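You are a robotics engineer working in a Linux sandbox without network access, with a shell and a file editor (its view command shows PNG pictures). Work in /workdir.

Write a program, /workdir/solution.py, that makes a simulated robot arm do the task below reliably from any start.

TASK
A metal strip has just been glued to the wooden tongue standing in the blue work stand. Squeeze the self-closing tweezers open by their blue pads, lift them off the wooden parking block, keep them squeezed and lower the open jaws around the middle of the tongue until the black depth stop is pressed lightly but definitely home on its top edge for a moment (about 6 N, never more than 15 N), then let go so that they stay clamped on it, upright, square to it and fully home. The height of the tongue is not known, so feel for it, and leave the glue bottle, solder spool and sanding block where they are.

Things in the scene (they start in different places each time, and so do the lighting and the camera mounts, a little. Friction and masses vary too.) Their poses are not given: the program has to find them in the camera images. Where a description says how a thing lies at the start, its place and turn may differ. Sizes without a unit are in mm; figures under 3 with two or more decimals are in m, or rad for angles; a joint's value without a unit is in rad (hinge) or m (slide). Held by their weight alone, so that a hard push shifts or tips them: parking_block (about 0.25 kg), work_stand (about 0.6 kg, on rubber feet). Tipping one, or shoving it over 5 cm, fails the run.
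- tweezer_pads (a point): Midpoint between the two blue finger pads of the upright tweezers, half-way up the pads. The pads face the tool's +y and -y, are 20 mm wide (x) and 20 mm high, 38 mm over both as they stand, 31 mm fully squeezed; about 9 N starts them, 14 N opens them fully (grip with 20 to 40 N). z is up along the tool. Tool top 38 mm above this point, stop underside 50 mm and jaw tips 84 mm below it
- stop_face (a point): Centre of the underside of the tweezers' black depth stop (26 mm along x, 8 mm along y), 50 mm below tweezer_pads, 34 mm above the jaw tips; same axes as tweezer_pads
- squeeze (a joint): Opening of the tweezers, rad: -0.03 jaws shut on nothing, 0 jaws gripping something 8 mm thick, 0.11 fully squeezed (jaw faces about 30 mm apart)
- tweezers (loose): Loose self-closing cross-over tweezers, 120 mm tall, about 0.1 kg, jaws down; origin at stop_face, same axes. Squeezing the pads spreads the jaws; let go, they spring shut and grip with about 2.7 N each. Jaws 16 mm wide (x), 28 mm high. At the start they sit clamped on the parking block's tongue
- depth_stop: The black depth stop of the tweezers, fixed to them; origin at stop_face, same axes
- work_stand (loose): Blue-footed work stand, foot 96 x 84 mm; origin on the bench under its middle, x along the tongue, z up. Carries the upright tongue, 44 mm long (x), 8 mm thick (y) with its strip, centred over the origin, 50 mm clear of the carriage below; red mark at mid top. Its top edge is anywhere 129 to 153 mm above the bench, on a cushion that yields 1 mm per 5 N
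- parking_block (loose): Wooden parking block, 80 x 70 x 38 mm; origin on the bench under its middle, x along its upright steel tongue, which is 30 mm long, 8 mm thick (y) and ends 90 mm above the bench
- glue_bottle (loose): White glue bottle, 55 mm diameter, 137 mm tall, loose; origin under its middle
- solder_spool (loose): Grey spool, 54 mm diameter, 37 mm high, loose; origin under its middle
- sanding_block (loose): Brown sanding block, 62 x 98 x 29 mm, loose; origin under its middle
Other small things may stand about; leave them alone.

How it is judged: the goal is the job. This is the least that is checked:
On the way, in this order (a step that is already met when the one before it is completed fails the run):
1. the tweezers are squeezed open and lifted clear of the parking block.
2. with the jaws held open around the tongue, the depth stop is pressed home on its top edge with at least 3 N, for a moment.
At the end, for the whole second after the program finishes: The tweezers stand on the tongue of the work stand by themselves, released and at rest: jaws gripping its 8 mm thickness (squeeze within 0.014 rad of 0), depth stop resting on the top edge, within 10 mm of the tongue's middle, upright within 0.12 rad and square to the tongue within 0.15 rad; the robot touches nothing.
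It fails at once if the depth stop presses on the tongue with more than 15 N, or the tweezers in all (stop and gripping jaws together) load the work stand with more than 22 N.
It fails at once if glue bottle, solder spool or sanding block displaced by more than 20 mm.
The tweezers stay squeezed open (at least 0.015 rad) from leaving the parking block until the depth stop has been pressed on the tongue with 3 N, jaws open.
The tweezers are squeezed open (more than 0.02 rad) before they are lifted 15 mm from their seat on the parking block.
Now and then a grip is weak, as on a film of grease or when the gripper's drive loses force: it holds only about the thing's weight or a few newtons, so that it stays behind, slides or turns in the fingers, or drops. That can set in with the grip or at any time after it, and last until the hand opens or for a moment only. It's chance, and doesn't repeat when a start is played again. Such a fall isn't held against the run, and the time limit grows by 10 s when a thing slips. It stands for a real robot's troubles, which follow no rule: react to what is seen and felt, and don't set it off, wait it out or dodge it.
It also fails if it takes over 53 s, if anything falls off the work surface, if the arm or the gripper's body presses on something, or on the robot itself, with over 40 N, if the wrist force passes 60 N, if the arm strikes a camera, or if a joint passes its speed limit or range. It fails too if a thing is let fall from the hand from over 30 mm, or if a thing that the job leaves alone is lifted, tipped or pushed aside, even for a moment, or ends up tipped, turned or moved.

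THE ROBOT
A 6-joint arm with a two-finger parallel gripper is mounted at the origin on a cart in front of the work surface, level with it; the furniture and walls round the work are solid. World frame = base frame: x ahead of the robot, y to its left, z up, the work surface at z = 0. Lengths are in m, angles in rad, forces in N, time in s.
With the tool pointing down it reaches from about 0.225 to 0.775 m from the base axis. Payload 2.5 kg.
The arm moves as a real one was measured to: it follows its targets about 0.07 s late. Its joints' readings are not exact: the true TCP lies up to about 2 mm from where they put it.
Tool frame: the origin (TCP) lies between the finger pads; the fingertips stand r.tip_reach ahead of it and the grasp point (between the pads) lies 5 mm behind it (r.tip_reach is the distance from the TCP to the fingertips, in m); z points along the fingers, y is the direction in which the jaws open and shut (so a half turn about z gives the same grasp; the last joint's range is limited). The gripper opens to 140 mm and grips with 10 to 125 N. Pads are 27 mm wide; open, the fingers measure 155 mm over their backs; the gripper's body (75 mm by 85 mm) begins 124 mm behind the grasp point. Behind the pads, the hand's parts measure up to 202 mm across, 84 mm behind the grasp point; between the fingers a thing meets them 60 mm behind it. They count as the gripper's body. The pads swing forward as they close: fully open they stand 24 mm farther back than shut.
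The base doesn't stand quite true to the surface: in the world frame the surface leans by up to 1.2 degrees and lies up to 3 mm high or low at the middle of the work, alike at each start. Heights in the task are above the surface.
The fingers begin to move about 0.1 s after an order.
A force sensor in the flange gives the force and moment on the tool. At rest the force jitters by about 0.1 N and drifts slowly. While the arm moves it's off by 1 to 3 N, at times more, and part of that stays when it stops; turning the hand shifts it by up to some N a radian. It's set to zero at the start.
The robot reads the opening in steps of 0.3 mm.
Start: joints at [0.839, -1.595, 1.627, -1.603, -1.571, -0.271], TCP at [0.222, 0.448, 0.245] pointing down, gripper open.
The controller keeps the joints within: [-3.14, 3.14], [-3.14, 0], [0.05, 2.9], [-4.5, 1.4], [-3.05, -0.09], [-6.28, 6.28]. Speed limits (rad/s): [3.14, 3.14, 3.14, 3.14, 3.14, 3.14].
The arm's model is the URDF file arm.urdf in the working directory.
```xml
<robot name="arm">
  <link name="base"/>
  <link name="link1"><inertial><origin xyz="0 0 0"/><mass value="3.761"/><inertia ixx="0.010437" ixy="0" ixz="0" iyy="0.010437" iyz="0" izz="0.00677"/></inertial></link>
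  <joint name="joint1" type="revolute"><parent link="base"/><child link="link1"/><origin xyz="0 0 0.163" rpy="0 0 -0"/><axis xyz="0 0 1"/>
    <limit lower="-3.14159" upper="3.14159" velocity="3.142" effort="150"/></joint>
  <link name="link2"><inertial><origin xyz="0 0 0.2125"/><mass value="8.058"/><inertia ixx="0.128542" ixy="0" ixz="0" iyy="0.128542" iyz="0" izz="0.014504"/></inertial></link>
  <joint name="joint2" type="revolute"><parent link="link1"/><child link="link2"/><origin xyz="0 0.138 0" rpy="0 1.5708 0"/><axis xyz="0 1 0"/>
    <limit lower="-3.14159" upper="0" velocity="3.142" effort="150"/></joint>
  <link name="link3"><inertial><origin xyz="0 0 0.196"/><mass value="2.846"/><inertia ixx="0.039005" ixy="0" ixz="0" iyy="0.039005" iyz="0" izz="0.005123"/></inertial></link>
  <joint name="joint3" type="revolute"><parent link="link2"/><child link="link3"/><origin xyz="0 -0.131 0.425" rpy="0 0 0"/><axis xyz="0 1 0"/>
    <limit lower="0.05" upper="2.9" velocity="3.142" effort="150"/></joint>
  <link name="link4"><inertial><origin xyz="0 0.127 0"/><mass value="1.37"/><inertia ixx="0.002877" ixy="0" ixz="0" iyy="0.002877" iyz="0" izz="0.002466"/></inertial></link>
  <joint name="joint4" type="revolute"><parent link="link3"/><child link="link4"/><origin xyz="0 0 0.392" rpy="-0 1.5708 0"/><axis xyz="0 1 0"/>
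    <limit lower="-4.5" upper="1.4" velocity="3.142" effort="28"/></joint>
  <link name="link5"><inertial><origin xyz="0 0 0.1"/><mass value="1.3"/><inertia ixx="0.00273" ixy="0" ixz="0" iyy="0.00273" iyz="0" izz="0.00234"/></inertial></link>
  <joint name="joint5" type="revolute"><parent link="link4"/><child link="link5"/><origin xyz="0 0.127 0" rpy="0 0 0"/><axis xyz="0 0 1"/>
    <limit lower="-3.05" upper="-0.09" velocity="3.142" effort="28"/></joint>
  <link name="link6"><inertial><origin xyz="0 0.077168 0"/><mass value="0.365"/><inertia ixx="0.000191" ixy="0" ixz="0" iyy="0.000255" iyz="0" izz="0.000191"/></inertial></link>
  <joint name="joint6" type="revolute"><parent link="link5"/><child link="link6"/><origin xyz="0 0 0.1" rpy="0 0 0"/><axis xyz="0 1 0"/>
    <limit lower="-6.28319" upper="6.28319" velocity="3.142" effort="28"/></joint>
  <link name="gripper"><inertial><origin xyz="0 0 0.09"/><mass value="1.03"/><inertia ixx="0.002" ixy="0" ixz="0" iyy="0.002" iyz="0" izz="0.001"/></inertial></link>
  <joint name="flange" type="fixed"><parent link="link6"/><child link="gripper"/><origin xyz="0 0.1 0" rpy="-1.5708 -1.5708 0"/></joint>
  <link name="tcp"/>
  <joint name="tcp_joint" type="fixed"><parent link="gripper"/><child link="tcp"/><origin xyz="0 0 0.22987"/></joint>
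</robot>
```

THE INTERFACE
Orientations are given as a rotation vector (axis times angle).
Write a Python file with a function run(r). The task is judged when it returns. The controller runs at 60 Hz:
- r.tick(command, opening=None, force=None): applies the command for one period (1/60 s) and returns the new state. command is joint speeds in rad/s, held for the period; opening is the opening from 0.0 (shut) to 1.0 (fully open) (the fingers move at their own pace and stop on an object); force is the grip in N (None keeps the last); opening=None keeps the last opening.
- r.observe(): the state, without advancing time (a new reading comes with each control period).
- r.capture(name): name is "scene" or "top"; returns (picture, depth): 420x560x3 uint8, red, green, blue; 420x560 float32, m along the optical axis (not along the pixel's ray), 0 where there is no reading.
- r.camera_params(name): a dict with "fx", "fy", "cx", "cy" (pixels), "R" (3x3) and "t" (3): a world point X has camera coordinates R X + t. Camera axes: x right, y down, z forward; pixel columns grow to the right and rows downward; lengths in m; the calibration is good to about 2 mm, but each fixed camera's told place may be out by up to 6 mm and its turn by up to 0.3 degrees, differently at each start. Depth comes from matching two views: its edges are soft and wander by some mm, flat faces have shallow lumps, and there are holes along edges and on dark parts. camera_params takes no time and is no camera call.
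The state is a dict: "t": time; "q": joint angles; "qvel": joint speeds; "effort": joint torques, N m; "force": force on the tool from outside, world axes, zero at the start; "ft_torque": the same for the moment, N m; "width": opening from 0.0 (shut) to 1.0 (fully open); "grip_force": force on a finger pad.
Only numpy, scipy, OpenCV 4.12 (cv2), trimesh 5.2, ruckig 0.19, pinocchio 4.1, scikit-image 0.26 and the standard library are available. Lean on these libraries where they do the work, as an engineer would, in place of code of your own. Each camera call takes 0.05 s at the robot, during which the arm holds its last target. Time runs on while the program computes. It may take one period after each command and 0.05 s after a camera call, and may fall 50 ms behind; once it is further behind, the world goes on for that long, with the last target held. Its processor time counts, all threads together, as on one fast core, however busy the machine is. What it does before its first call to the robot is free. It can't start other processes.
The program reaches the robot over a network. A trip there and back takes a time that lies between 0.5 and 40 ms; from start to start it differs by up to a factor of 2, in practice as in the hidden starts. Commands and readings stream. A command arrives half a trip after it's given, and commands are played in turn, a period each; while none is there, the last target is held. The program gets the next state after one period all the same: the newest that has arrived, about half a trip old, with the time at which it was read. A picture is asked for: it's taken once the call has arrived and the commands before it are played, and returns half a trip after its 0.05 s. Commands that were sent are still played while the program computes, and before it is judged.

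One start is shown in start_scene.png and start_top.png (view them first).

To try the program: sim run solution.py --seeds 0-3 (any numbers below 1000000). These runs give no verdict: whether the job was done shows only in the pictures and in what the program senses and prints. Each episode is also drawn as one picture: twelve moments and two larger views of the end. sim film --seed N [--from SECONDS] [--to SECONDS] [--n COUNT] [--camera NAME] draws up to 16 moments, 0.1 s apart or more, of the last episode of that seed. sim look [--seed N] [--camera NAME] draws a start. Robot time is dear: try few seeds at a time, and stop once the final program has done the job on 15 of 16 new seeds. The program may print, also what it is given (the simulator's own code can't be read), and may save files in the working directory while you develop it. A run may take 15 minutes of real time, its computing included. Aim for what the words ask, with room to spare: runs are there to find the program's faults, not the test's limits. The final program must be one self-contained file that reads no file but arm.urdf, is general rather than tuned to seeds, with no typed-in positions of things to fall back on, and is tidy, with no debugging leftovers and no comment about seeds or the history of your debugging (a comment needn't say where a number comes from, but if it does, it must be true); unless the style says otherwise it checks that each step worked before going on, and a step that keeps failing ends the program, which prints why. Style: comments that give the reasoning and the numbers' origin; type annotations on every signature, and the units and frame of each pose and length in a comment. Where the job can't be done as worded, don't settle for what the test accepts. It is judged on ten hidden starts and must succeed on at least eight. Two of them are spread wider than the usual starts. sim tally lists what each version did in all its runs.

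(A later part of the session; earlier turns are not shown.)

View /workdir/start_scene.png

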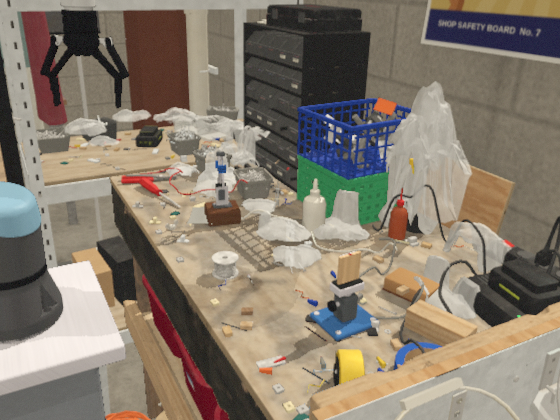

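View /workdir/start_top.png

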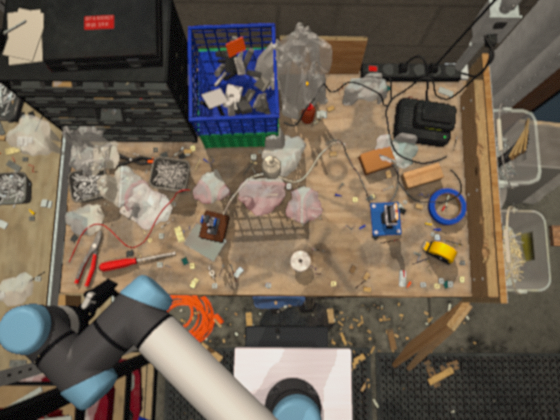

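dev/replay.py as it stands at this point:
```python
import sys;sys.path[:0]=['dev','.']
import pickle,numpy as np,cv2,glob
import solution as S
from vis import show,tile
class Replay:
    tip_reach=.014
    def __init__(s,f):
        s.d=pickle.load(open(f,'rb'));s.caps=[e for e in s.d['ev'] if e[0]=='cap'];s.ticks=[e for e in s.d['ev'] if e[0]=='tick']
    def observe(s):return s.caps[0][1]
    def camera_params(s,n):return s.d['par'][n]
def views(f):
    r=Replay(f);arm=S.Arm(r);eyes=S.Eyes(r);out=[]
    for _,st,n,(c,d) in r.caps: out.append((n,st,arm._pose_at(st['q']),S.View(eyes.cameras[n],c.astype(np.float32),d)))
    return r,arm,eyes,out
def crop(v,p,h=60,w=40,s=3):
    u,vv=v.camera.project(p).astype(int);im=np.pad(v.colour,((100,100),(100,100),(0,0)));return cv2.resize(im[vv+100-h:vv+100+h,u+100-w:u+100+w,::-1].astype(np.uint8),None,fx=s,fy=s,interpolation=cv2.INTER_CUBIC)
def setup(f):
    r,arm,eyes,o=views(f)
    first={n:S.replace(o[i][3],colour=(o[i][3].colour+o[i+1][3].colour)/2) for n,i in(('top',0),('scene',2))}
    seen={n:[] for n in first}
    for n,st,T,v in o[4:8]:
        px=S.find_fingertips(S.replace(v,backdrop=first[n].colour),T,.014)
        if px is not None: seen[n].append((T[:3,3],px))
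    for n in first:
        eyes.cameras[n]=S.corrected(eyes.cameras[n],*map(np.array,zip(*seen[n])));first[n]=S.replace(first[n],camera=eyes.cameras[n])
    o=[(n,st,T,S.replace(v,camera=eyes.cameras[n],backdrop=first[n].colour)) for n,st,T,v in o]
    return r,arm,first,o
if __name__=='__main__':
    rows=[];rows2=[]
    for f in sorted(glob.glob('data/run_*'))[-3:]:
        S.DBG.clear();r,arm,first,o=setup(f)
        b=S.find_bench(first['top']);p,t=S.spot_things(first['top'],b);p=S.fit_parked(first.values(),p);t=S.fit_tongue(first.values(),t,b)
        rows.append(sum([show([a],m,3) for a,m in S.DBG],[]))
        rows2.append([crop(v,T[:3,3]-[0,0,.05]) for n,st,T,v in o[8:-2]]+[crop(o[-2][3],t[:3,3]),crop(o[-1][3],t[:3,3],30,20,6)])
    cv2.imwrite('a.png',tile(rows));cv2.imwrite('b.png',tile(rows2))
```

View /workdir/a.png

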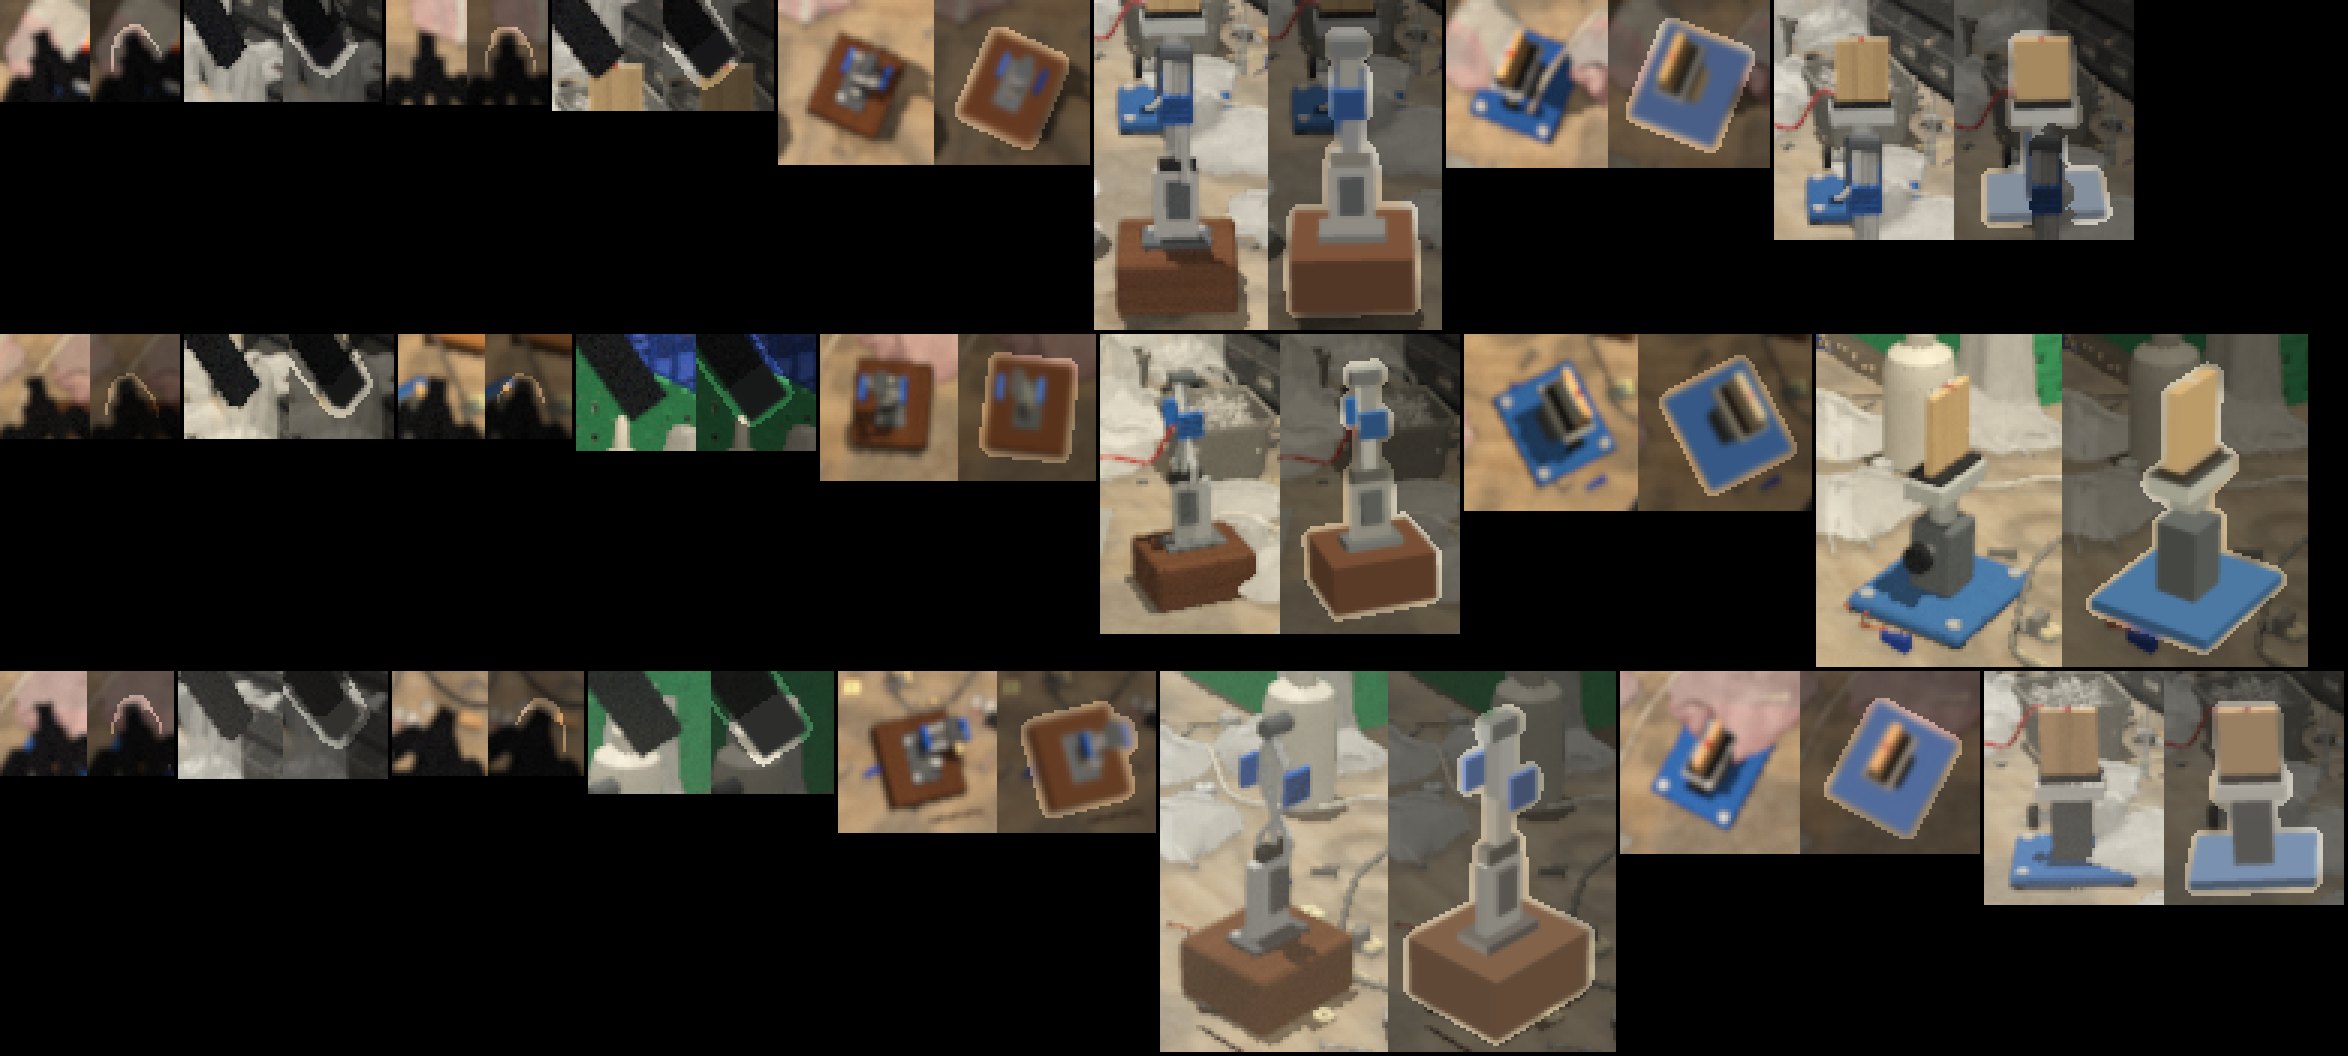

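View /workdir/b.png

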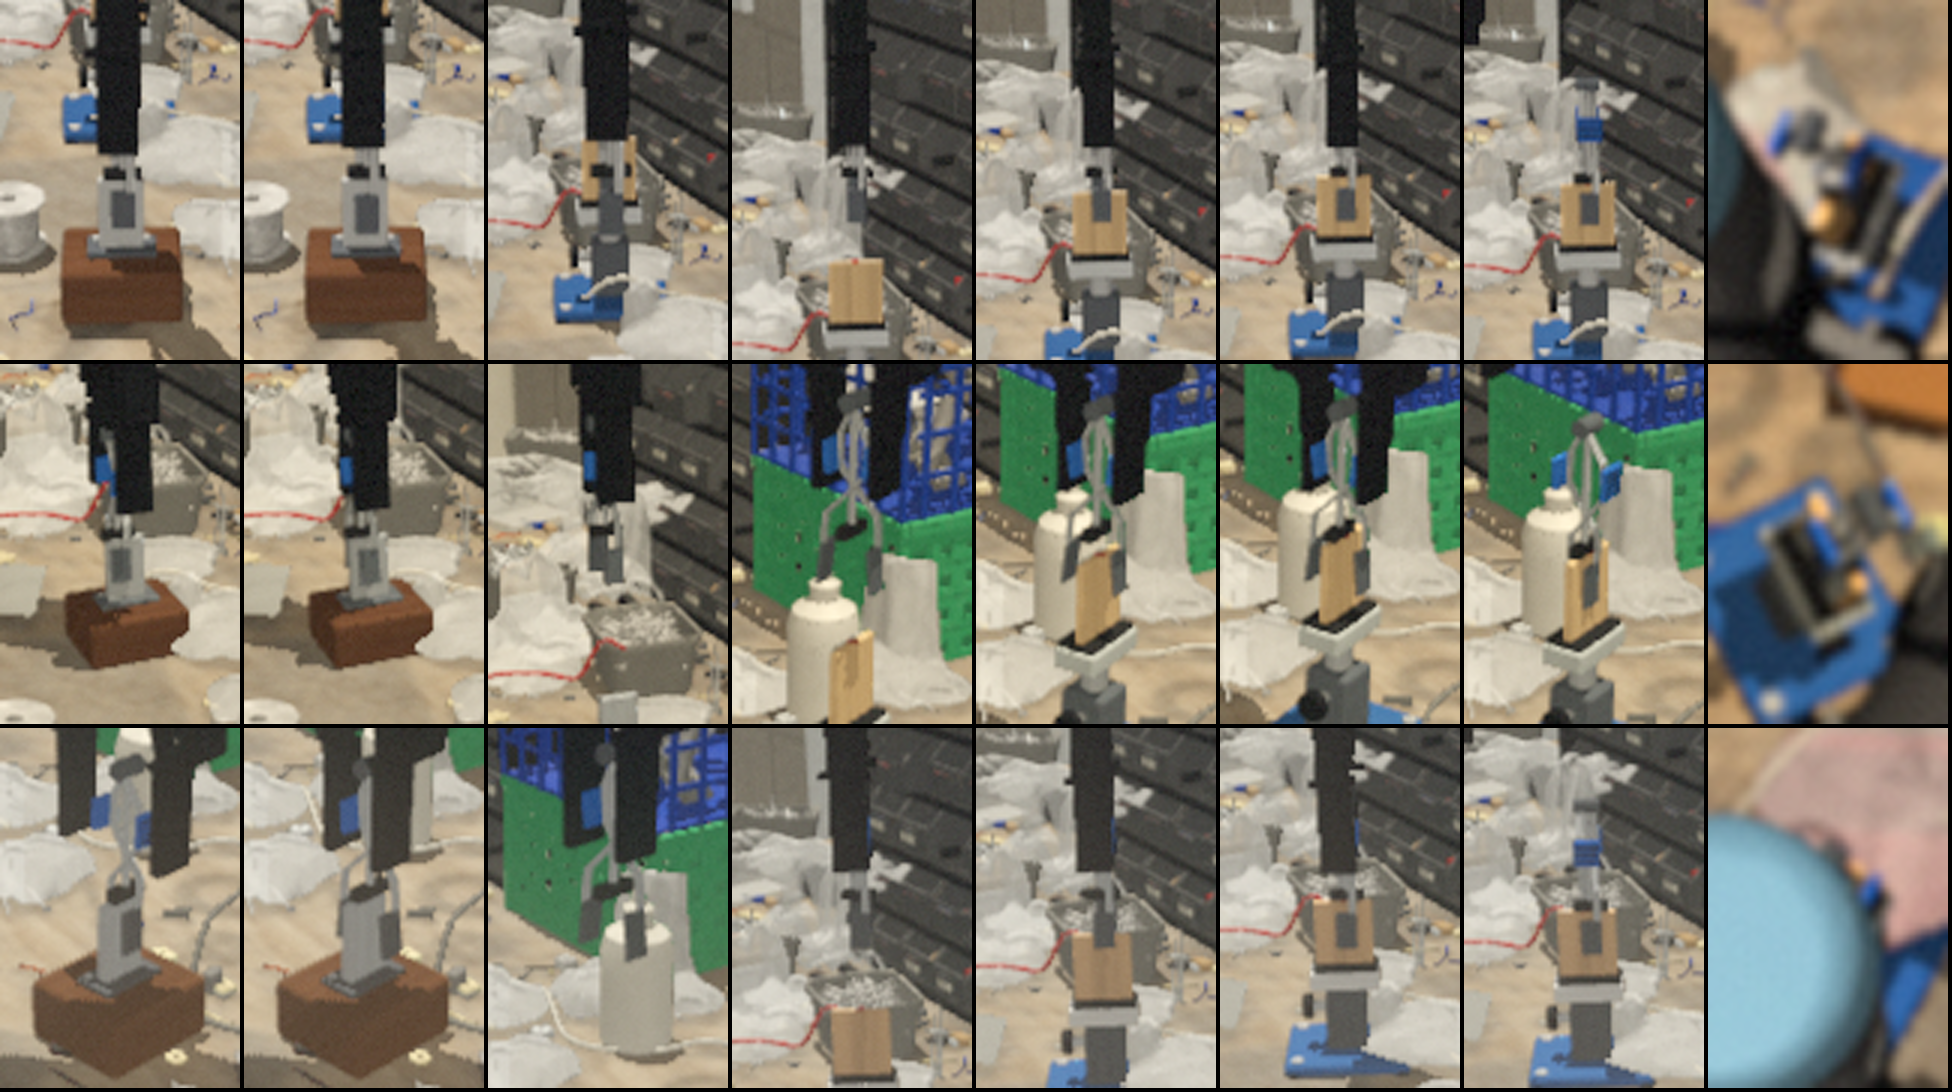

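```bash
cd /workdir; cat > dev/t4.py <<'E'
import sys;sys.path[:0]=['dev','.']
from replay import *
np.set_printoptions(precision=1,suppress=True,linewidth=200)
rows=[]
for f in sorted(glob.glob('data/run_*'))[-3:]:
    r,arm,first,o=setup(f);row=[]
    for n,st,T,v in (o[10],o[11],o[14]):
        N=T@np.linalg.inv(S.GRASP) if len(row)<4 else o[13][2]@np.linalg.inv(S.GRASP)
        P=S.apply(np.linalg.inv(N),v.camera.cloud(v.depth))
        m=(np.abs(P[...,1])<.035)&(np.abs(P[...,0])<.07)&(P[...,2]>-.07)&(P[...,2]<.09)
        c=v.colour.copy();c[m]=c[m]*.5+[127,0,0];c[v.depth==0]=[0,0,255]
        row+=[crop(v,S.apply(N,np.array([0,0,.02])),50,25,6),crop(S.replace(v,colour=c),S.apply(N,np.array([0,0,.02])),50,25,6)]
    rows.append(row)
cv2.imwrite('a.png',tile(rows))
E
python3 dev/t4.py
```

View /workdir/a.png

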